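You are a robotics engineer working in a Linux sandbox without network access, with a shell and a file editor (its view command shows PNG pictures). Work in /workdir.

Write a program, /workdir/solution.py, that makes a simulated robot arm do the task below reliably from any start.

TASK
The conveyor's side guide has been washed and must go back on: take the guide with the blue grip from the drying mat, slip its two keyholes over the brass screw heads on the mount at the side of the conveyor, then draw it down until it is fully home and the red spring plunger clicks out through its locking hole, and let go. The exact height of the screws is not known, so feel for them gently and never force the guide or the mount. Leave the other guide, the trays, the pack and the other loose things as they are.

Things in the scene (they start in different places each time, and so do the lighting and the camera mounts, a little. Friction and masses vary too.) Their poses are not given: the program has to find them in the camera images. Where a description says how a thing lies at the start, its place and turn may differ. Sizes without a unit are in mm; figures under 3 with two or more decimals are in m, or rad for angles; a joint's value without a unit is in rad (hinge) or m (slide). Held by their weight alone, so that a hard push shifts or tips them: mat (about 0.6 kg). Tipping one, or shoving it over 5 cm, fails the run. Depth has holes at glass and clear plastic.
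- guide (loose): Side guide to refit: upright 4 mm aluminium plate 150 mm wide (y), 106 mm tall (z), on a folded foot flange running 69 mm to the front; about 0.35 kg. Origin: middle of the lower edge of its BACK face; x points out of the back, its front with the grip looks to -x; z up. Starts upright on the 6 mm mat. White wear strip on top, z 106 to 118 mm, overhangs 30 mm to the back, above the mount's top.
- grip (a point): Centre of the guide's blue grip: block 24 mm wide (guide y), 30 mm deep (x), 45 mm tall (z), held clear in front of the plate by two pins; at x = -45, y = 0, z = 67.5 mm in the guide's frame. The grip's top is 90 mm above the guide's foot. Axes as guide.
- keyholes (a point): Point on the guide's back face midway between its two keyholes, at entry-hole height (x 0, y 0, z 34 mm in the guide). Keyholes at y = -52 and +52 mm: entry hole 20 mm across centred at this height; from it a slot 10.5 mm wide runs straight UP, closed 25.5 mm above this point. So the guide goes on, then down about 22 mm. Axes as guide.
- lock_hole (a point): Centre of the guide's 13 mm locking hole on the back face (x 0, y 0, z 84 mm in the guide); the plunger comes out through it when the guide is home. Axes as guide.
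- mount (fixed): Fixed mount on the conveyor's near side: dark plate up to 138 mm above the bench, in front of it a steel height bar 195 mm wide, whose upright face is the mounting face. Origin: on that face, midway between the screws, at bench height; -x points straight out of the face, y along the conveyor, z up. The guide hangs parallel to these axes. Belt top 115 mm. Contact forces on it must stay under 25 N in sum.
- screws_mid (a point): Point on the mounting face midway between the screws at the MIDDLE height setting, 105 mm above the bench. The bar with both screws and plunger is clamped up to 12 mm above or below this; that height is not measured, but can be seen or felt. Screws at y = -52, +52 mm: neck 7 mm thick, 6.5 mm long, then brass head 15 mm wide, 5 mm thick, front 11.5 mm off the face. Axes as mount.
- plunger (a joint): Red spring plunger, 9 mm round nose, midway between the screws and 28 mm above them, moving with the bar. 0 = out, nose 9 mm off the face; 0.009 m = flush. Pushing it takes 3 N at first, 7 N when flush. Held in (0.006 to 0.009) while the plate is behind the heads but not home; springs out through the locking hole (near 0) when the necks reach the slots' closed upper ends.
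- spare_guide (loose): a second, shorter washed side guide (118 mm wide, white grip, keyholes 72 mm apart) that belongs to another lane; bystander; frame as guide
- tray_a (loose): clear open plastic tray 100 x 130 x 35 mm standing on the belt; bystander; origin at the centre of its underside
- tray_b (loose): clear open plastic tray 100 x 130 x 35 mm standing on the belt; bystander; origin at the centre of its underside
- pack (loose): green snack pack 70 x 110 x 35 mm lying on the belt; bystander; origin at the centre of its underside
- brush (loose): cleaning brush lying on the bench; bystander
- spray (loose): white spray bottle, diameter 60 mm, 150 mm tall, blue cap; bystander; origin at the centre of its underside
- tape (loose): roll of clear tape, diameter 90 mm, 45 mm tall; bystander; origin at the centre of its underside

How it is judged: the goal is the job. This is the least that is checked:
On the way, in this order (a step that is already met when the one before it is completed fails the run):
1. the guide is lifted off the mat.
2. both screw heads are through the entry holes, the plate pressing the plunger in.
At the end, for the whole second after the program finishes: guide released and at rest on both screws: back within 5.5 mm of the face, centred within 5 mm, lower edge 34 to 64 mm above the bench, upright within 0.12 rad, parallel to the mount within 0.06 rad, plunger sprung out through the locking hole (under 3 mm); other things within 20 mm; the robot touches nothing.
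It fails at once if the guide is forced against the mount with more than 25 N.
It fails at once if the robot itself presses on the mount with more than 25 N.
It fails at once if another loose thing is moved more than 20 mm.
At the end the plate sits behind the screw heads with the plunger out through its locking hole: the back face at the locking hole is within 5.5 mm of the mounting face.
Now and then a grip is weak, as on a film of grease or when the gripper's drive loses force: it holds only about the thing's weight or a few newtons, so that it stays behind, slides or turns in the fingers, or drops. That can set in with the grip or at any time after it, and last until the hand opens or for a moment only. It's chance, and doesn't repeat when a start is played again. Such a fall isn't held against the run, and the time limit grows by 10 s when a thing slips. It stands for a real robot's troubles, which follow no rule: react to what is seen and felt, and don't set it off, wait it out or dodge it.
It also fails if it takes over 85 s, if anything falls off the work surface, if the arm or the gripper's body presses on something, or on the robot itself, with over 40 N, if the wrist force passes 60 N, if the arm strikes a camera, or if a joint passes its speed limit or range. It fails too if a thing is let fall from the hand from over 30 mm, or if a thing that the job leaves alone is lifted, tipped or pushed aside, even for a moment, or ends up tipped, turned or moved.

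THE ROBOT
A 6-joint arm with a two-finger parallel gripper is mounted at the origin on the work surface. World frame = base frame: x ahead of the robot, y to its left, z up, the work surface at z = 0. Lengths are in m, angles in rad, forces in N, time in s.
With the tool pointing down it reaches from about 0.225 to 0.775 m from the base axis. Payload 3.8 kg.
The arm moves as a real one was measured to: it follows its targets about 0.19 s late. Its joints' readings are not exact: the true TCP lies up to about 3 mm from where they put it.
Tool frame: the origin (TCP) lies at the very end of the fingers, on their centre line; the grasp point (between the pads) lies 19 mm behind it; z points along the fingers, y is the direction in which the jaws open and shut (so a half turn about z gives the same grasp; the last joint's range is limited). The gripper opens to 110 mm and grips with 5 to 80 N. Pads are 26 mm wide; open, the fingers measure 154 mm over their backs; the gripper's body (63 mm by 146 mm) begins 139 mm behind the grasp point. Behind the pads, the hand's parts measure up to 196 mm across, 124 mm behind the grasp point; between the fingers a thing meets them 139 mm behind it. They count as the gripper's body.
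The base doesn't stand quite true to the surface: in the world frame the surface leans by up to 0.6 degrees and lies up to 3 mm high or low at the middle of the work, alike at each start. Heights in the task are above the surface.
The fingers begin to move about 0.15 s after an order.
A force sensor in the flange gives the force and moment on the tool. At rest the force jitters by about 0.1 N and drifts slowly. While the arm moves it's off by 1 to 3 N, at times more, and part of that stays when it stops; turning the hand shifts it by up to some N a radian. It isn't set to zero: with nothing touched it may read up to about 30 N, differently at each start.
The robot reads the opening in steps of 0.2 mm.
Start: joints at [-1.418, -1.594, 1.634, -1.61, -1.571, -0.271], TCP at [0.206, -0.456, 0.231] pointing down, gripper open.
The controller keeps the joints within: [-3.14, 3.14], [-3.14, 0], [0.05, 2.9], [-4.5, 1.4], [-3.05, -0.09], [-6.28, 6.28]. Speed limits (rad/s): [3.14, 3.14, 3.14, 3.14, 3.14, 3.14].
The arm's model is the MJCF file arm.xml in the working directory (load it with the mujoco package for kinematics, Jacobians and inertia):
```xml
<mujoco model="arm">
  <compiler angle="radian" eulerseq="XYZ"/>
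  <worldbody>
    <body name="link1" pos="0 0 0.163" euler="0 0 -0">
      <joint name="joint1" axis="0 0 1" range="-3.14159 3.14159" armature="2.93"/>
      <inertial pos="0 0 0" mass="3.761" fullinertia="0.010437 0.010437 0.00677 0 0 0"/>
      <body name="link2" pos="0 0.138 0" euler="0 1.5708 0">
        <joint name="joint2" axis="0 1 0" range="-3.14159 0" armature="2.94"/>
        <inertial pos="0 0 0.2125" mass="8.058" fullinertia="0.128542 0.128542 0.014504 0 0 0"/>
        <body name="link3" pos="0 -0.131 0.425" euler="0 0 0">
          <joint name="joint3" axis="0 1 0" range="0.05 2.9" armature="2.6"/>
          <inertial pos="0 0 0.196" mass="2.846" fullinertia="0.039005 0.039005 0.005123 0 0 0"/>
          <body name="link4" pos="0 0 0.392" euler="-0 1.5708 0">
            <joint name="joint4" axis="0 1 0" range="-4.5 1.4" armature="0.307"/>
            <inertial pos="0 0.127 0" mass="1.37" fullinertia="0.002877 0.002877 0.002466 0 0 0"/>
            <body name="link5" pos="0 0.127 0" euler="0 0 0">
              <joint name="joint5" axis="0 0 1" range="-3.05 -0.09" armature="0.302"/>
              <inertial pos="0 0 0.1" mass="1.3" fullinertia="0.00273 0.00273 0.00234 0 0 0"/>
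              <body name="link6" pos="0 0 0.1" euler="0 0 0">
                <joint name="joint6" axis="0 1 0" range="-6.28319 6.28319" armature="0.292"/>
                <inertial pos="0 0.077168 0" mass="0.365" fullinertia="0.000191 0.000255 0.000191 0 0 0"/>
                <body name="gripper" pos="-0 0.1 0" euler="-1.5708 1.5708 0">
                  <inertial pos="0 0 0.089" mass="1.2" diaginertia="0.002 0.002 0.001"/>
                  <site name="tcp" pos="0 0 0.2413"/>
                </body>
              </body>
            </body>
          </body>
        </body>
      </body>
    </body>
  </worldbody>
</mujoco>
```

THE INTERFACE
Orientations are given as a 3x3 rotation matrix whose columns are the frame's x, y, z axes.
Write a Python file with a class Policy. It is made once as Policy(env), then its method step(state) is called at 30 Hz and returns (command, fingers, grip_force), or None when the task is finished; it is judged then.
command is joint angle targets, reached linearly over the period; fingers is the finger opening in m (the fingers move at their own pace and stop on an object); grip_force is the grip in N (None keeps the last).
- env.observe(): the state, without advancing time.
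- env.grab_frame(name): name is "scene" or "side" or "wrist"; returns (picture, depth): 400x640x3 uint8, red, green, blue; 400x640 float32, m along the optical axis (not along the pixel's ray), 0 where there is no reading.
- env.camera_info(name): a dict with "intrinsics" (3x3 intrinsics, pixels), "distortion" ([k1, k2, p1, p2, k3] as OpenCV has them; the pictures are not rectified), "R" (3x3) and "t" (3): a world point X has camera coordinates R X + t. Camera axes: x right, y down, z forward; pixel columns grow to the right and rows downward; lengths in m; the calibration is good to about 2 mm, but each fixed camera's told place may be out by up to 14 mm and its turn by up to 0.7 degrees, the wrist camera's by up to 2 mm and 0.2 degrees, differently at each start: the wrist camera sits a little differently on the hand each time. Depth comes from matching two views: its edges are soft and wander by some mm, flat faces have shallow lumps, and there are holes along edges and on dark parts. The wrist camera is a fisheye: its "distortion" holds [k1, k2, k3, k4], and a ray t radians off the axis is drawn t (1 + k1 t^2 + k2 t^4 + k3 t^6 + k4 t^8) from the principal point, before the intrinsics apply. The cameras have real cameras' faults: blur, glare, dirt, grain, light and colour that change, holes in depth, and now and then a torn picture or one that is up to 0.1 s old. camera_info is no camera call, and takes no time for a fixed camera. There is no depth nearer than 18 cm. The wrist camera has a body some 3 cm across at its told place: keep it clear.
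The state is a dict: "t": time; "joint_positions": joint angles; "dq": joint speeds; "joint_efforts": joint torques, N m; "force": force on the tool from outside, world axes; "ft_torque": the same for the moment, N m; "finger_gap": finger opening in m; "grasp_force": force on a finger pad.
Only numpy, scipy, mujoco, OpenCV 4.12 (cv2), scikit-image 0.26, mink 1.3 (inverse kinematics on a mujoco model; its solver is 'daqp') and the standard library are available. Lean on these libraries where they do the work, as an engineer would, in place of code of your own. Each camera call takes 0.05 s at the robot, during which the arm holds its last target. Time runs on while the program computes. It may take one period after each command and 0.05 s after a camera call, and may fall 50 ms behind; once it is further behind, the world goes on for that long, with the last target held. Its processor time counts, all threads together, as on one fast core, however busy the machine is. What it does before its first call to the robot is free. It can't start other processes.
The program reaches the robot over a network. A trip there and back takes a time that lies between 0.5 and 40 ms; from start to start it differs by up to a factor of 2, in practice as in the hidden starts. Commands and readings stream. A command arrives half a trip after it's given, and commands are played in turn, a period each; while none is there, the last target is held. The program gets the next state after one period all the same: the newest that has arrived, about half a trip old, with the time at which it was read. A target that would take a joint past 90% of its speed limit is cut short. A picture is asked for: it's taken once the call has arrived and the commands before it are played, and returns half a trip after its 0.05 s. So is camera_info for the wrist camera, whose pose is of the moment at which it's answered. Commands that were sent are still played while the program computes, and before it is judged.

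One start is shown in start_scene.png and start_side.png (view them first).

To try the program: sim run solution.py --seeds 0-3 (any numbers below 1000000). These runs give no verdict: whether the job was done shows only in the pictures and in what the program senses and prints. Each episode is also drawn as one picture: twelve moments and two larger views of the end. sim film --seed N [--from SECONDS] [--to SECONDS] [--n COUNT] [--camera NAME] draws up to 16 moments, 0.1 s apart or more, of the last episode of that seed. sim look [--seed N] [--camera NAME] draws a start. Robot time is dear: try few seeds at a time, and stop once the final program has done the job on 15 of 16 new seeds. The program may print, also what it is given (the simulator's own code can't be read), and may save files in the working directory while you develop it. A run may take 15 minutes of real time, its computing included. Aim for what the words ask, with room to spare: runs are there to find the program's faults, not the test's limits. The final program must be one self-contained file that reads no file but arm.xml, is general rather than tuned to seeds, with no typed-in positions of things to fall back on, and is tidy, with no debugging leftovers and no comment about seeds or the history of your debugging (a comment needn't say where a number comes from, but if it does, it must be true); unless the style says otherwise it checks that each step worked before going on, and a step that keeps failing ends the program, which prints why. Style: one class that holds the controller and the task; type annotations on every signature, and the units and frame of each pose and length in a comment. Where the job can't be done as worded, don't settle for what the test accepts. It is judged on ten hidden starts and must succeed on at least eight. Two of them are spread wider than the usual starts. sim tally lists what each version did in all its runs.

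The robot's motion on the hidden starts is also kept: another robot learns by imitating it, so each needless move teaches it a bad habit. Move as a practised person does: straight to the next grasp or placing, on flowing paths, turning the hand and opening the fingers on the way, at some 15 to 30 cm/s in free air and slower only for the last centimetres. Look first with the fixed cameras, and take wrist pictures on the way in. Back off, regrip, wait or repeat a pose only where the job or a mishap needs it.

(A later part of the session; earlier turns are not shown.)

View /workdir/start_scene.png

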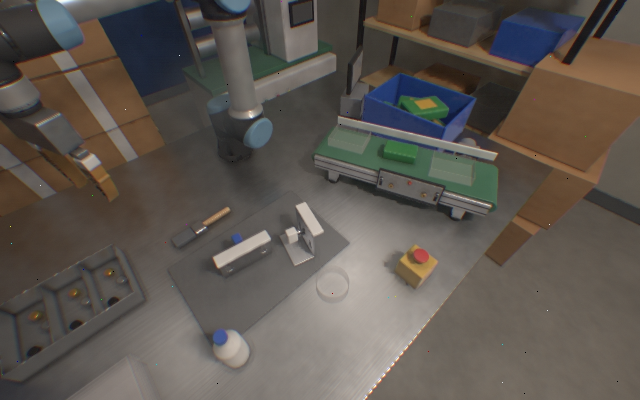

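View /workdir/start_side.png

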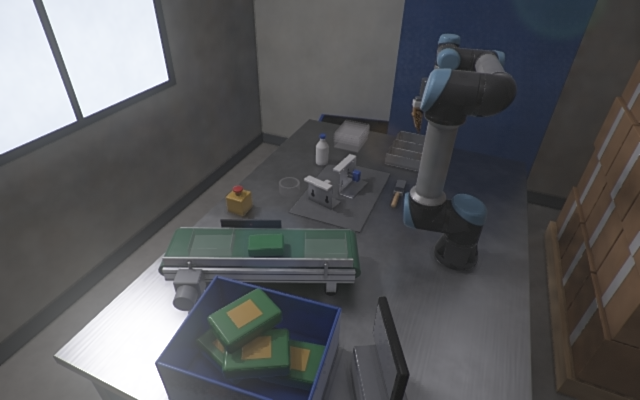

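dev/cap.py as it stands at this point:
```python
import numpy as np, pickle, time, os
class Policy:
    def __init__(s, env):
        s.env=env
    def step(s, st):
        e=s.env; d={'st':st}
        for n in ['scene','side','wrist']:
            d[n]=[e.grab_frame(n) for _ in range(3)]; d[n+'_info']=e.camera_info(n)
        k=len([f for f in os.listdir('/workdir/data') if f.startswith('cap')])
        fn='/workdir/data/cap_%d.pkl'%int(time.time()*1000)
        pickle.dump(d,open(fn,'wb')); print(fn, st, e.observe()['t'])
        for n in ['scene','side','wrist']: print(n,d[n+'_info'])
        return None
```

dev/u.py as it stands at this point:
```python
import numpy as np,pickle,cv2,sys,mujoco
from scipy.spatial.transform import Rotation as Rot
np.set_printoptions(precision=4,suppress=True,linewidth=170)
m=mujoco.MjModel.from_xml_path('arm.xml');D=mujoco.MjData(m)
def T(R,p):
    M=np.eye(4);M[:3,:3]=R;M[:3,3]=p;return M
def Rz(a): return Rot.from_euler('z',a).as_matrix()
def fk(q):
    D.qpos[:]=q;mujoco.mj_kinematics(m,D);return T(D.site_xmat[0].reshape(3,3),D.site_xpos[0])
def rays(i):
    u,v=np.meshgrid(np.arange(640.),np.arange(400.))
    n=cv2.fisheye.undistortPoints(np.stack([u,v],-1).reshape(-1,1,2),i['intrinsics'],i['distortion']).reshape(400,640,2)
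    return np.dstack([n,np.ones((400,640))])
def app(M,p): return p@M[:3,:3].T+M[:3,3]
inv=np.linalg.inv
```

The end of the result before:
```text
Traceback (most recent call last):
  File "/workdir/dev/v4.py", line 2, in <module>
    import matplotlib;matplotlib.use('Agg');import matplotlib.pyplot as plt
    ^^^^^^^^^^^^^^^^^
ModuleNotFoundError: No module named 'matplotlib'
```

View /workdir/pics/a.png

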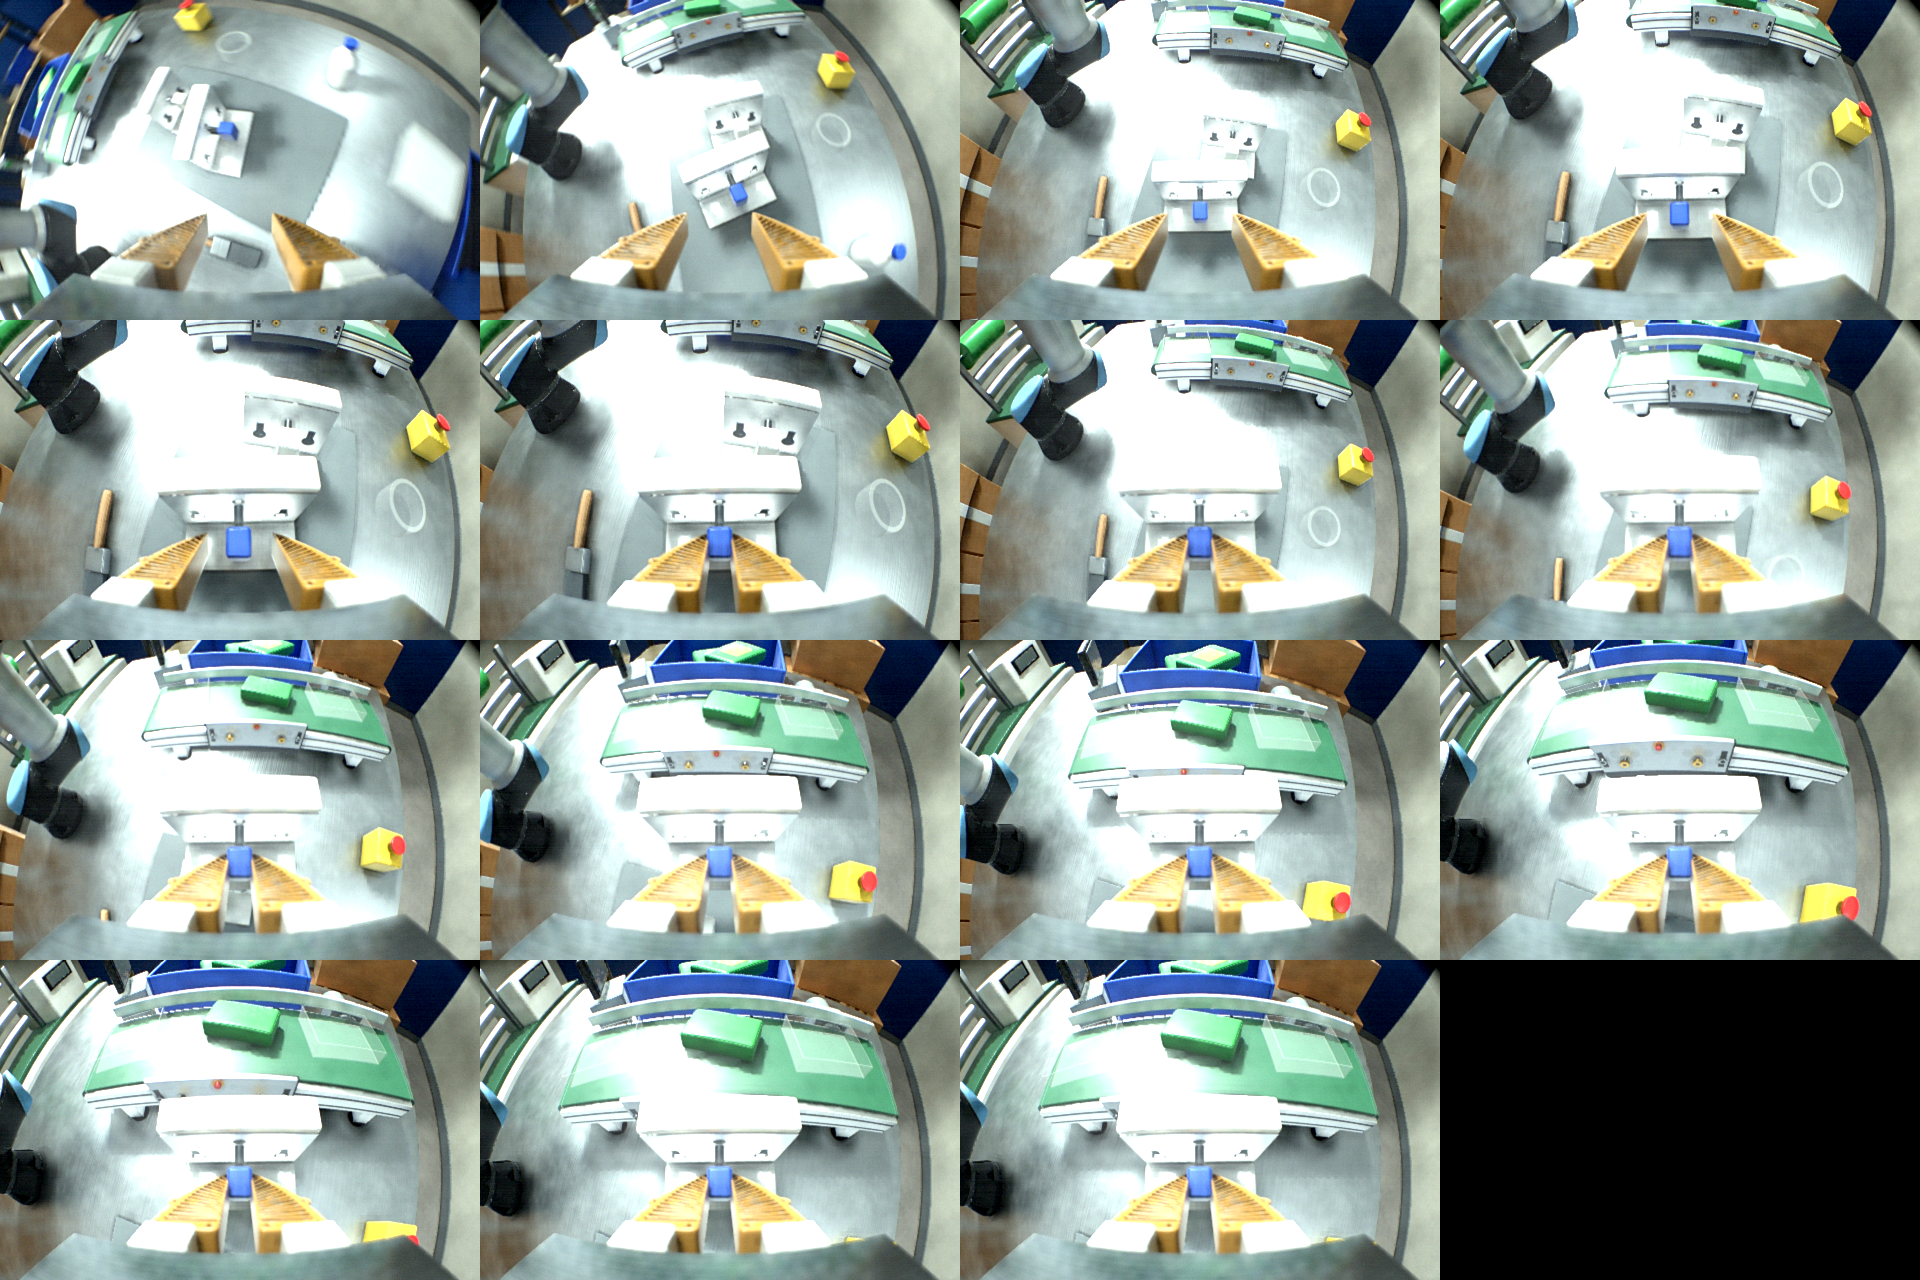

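```bash
cd /workdir; cat >> dev/u.py <<'E'
class Ax:
    def __init__(s):s.d=[];s.yl=None;s.title=''
    def scatter(s_,x,y,s=1,c=None):s_.d.append((0,np.array(x),np.array(y),c))
    def plot(s,*a):
        for x,y in zip(a[::2],a[1::2]):
            y=np.array(y,float).reshape(len(x),-1)
            for k in range(y.shape[1]):s.d.append((1,np.array(x),y[:,k],None))
    def set_ylim(s,a,b):s.yl=(a,b)
    def draw(s,w,h):
        I=np.full((h,w,3),255,'u1')
        if not s.d or not sum(len(d[1]) for d in s.d):return I
        X=np.concatenate([d[1] for d in s.d]);Y=np.concatenate([d[2] for d in s.d]);x0,x1=X.min(),X.max()+1e-9;y0,y1=s.yl or (Y.min(),Y.max()+1e-9)
        f=lambda x,y:np.c_[40+(x-x0)/(x1-x0)*(w-50),h-20-(y-y0)/(y1-y0)*(h-30)].clip(-1e4,1e4).astype('i4')
        def tk(a,b):
            st=10**np.floor(np.log10((b-a)/6));st*=[k for k in (1,2,5,10) if (b-a)/(st*k)<13][0];return np.arange(np.ceil(a/st)*st,b,st)
        for x in tk(x0,x1):u=f(x,y0)[0,0];cv2.line(I,(u,0),(u,h-20),(215,)*3);cv2.putText(I,'%g'%round(x,5),(u-10,h-5),0,.38,(0,0,0))
        for y in tk(y0,y1):v=f(x0,y)[0,1];cv2.line(I,(40,v),(w,v),(215,)*3);cv2.putText(I,'%g'%round(y,5),(0,v+4),0,.38,(0,0,0))
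        C=[(0,0,220),(0,160,0),(220,0,0),(200,0,200),(0,150,200),(150,150,0),(0,0,0)]
        for k,(t,x,y,c) in enumerate(s.d):
            if not len(x):continue
            p=f(x,y)
            if t:cv2.polylines(I,[p],False,C[k%7],1,cv2.LINE_AA)
            else:
                col=cv2.applyColorMap(((c-c.min())/(np.ptp(c)+1e-9)*255).astype('u1')[None],cv2.COLORMAP_TURBO)[0];p=p.clip(0,[w-2,h-2])
                for a in (0,1):I[p[:,1]+a,p[:,0]]=col;I[p[:,1]+a,p[:,0]+1]=col
        cv2.putText(I,s.title,(45,14),0,.45,(0,0,0))
        return I
def save(ax,n,fn,w=480,h=420):
    I=[a.draw(w,h) for a in ax];cv2.imwrite(fn,np.vstack([np.hstack(I[i:i+n]) for i in range(0,len(I),n)]))
E
sed -i '/matplotlib/d;s/^fig,ax=.*/ax=[Ax() for _ in range(16)]/;/x.grid/d;s/^plt.tight.*/save(ax,4,"pics\/a.png")/' dev/v4.py; python dev/v4.py data/exp_195.pkl
```

View /workdir/pics/a.png

```text
[[-0.0001  0.9793  0.2026 -0.0668]
 [-1.      0.0002 -0.0011 -0.003 ]
 [-0.0011 -0.2026  0.9793 -0.2216]
 [ 0.      0.      0.      1.    ]]
0 table [0.0318 0.0116 0.0039] 0.000941652442209847 4638
1 table [ 0.0239  0.0089 -0.    ] 0.0009319322294048915 6204
2 table [ 0.0117  0.0033 -0.0017] 0.000926361559642467 7713
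     face [0.0294 0.0231 0.0051] 0.0010495089739971058 414
     strip [ 0.0211 -0.0118  0.1141] 0.0008024140843424848 1169  front [-0.0198 -0.0004 -0.0003] 0.0006626901688626226 842
3 table [ 0.0113  0.0033 -0.002 ] 0.0008347309611920309 8439
     face [0.0072 0.0105 0.0048] 0.001137415804743095 538
     strip [ 0.0416 -0.0086  0.1137] 0.0007451770081397806 1477  front [-0.0113 -0.0067 -0.0001] 0.0005775121558532834 1504
4 table [ 0.0112  0.0046 -0.002 ] 0.0007349511774138069 8392
     face [ 0.0325 -0.0621  0.0046] 0.0011103743993941602 477
     strip [ 0.0699 -0.0087  0.113 ] 0.0006891199256421341 2059  front [-0.0108 -0.003   0.0001] 0.0005220552577880346 2389
5 table [ 0.0113  0.0041 -0.002 ] 0.0007329046096545443 8703
     face [ 0.0183 -0.1196  0.0043] 0.0010717789489800708 463
     strip [ 0.069  -0.0079  0.1132] 0.0006946710438252359 2336  front [-0.0131 -0.0003  0.0001] 0.0004971515836062548 2336
6 table [ 0.0113  0.004  -0.0017] 0.0009414466902446352 8408
     face [ 0.0263 -0.0135  0.0048] 0.0010587969808909152 472
     strip [ 0.0567 -0.0027  0.1131] 0.0006926224255191241 2662  front [-0.01   -0.0003  0.    ] 0.0005264362254331403 2133
7 table [ 0.0109  0.0027 -0.0023] 0.0009278622248528948 6733
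     face [-0.0313  0.0492  0.0099] 0.0009228839317878619 117
     strip [ 0.0567 -0.0033  0.1131] 0.000681059860711897 2736  front [-0.0131  0.0023  0.0001] 0.0004996786745021002 2110
8 table [ 0.0107  0.0038 -0.0026] 0.0009143911759293883 5455
     face [-0.0228  0.0072  0.0099] 0.0009138486344617246 143
     strip [ 0.0511 -0.0029  0.1131] 0.0006752368031350506 2828  front [-0.01    0.0007  0.0001] 0.0005382498109048506 2377
9 table [ 0.0105  0.0048 -0.0028] 0.0009107255281841182 5996
     face [ 0.0298 -0.007   0.0097] 0.0007768733042770557 860
     strip [ 0.0565 -0.0035  0.1131] 0.0006705333154384721 2690  front [-0.011   0.0002  0.    ] 0.0005091857098237168 1973
10 table [ 0.0104  0.0055 -0.003 ] 0.0009021339638067146 5970
     face [ 0.0313 -0.003   0.0035] 0.0006575606994370568 307
     strip [ 0.0725 -0.006   0.1127] 0.0007227752183336914 1587  front [-0.0105  0.0063 -0.0001] 0.00047691856921582124 2306
11 table [ 0.0107  0.0041 -0.003 ] 0.0008146324063029135 10434
     face [0.0301 0.0092 0.0037] 0.0007811630509537975 1841
     strip [ 0.0572 -0.0025  0.113 ] 0.0007013612192525677 2521  front [-0.0098  0.0008  0.0001] 0.0004959851059046069 2417
12 table [ 0.0105  0.0045 -0.003 ] 0.0008084037095163088 9726
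     face [0.0248 0.0097 0.0037] 0.0005786263682680188 1314
     strip [ 0.053  -0.0042  0.1131] 0.0006804795874906667 2803  front [-0.0097  0.0027  0.0001] 0.0005216911032057432 2170
13 table [ 0.0105  0.005  -0.0031] 0.0008091048191680196 8494
     strip [ 0.0519 -0.0021  0.1131] 0.0006558825609211484 2961  front [-0.0103  0.0005  0.0001] 0.0004824721301571281 2251
14 table [ 0.0104  0.0049 -0.0031] 0.0008016559560789918 8465
     strip [ 0.0589 -0.0014  0.1131] 0.0006747021469297579 2602  front [-0.0103  0.0036 -0.    ] 0.0005163004803523899 2215
```

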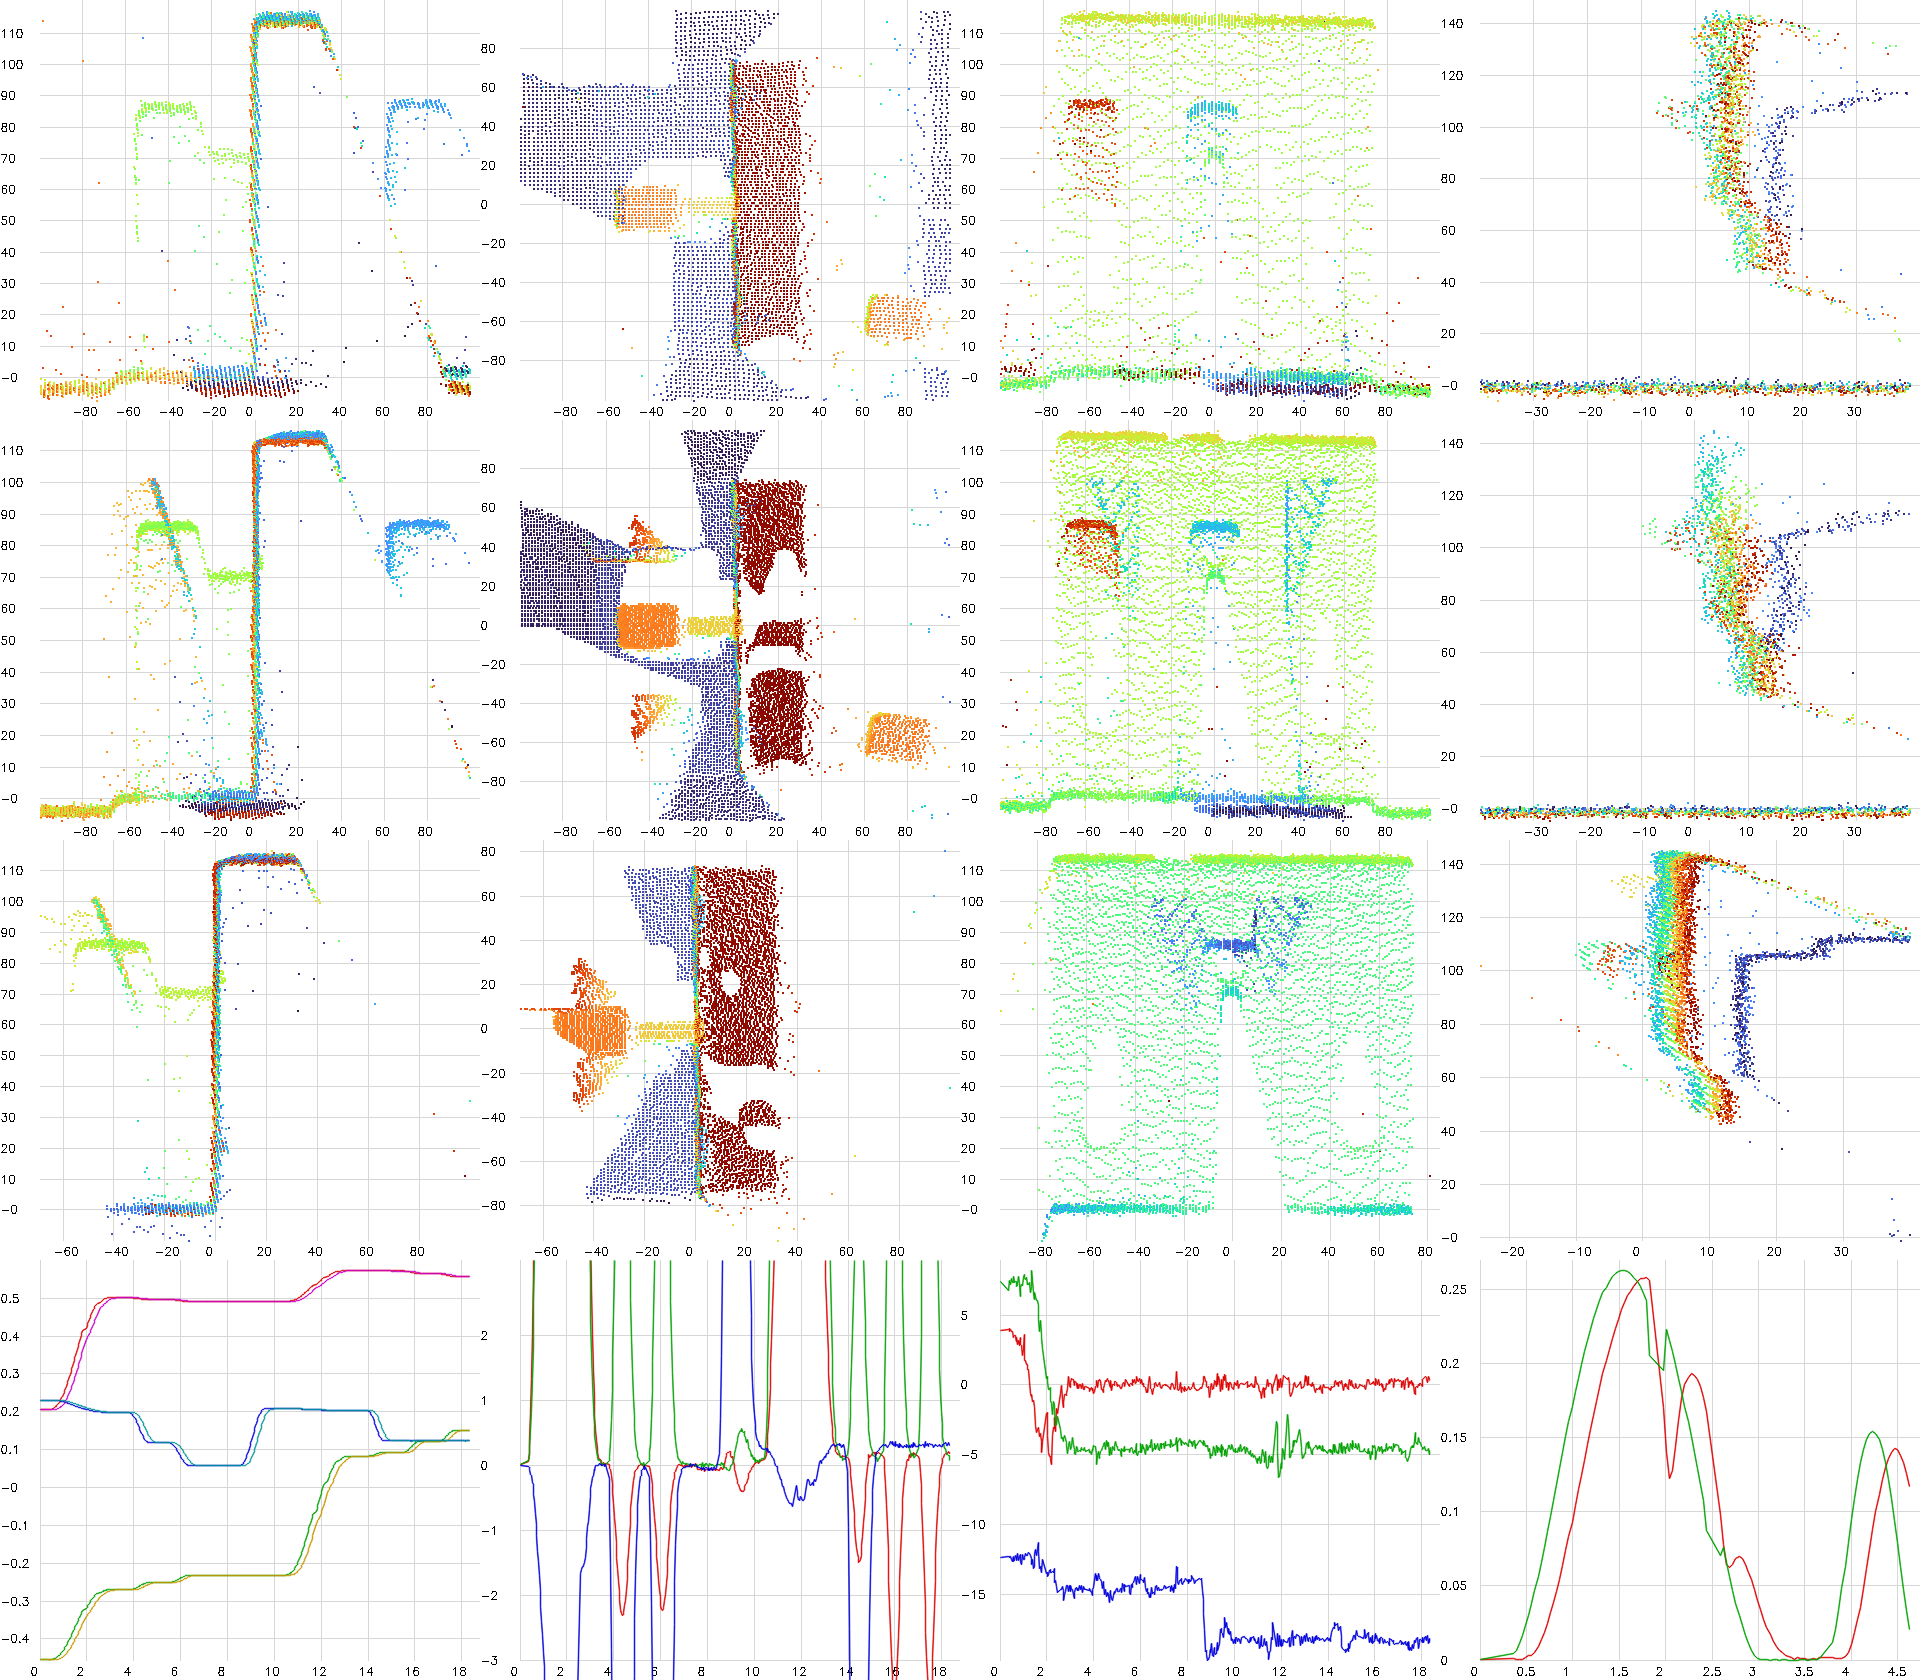

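```bash
cd /workdir; cat > dev/cap.py <<'E'
import numpy as np, pickle
class Policy:
    def __init__(s, env):
        s.env=env
    def step(s, st):
        e=s.env; d={'st':st}
        for n in ['scene','side','wrist']:
            d[n]=[e.grab_frame(n)]; d[n+'_info']=e.camera_info(n)
        pickle.dump(d,open('/workdir/data/cap_2_%d.pkl'%int(abs(d['scene_info']['t'][0])*1e6),'wb'))
E
sim run dev/cap.py --seeds 6-21 | tail -1; cat > dev/v5.py <<'E'
from u import *
log,pics,est=pickle.load(open(sys.argv[1],'rb'))
W=[p for p in pics if p[0]=='wrist'];r=[]
for k in (11,):
    im=W[k][1][88:140,260:410];f=im.astype('f4');R,G,B=f.transpose(2,0,1);S=f.sum(2)+30
    z=lambda a:cv2.resize(a,None,fx=10,fy=10,interpolation=0)
    g=lambda a:z(cv2.applyColorMap(np.clip(a*900+40,0,255).astype('u1'),cv2.COLORMAP_TURBO))
    r+=[z(im[...,::-1]),g((G-B)/S),g((R-G)/S)]
cv2.imwrite('pics/a.png',np.vstack(r))
E
python dev/v5.py data/exp_195.pkl
```

View /workdir/pics/a.png

```text
16 run
```

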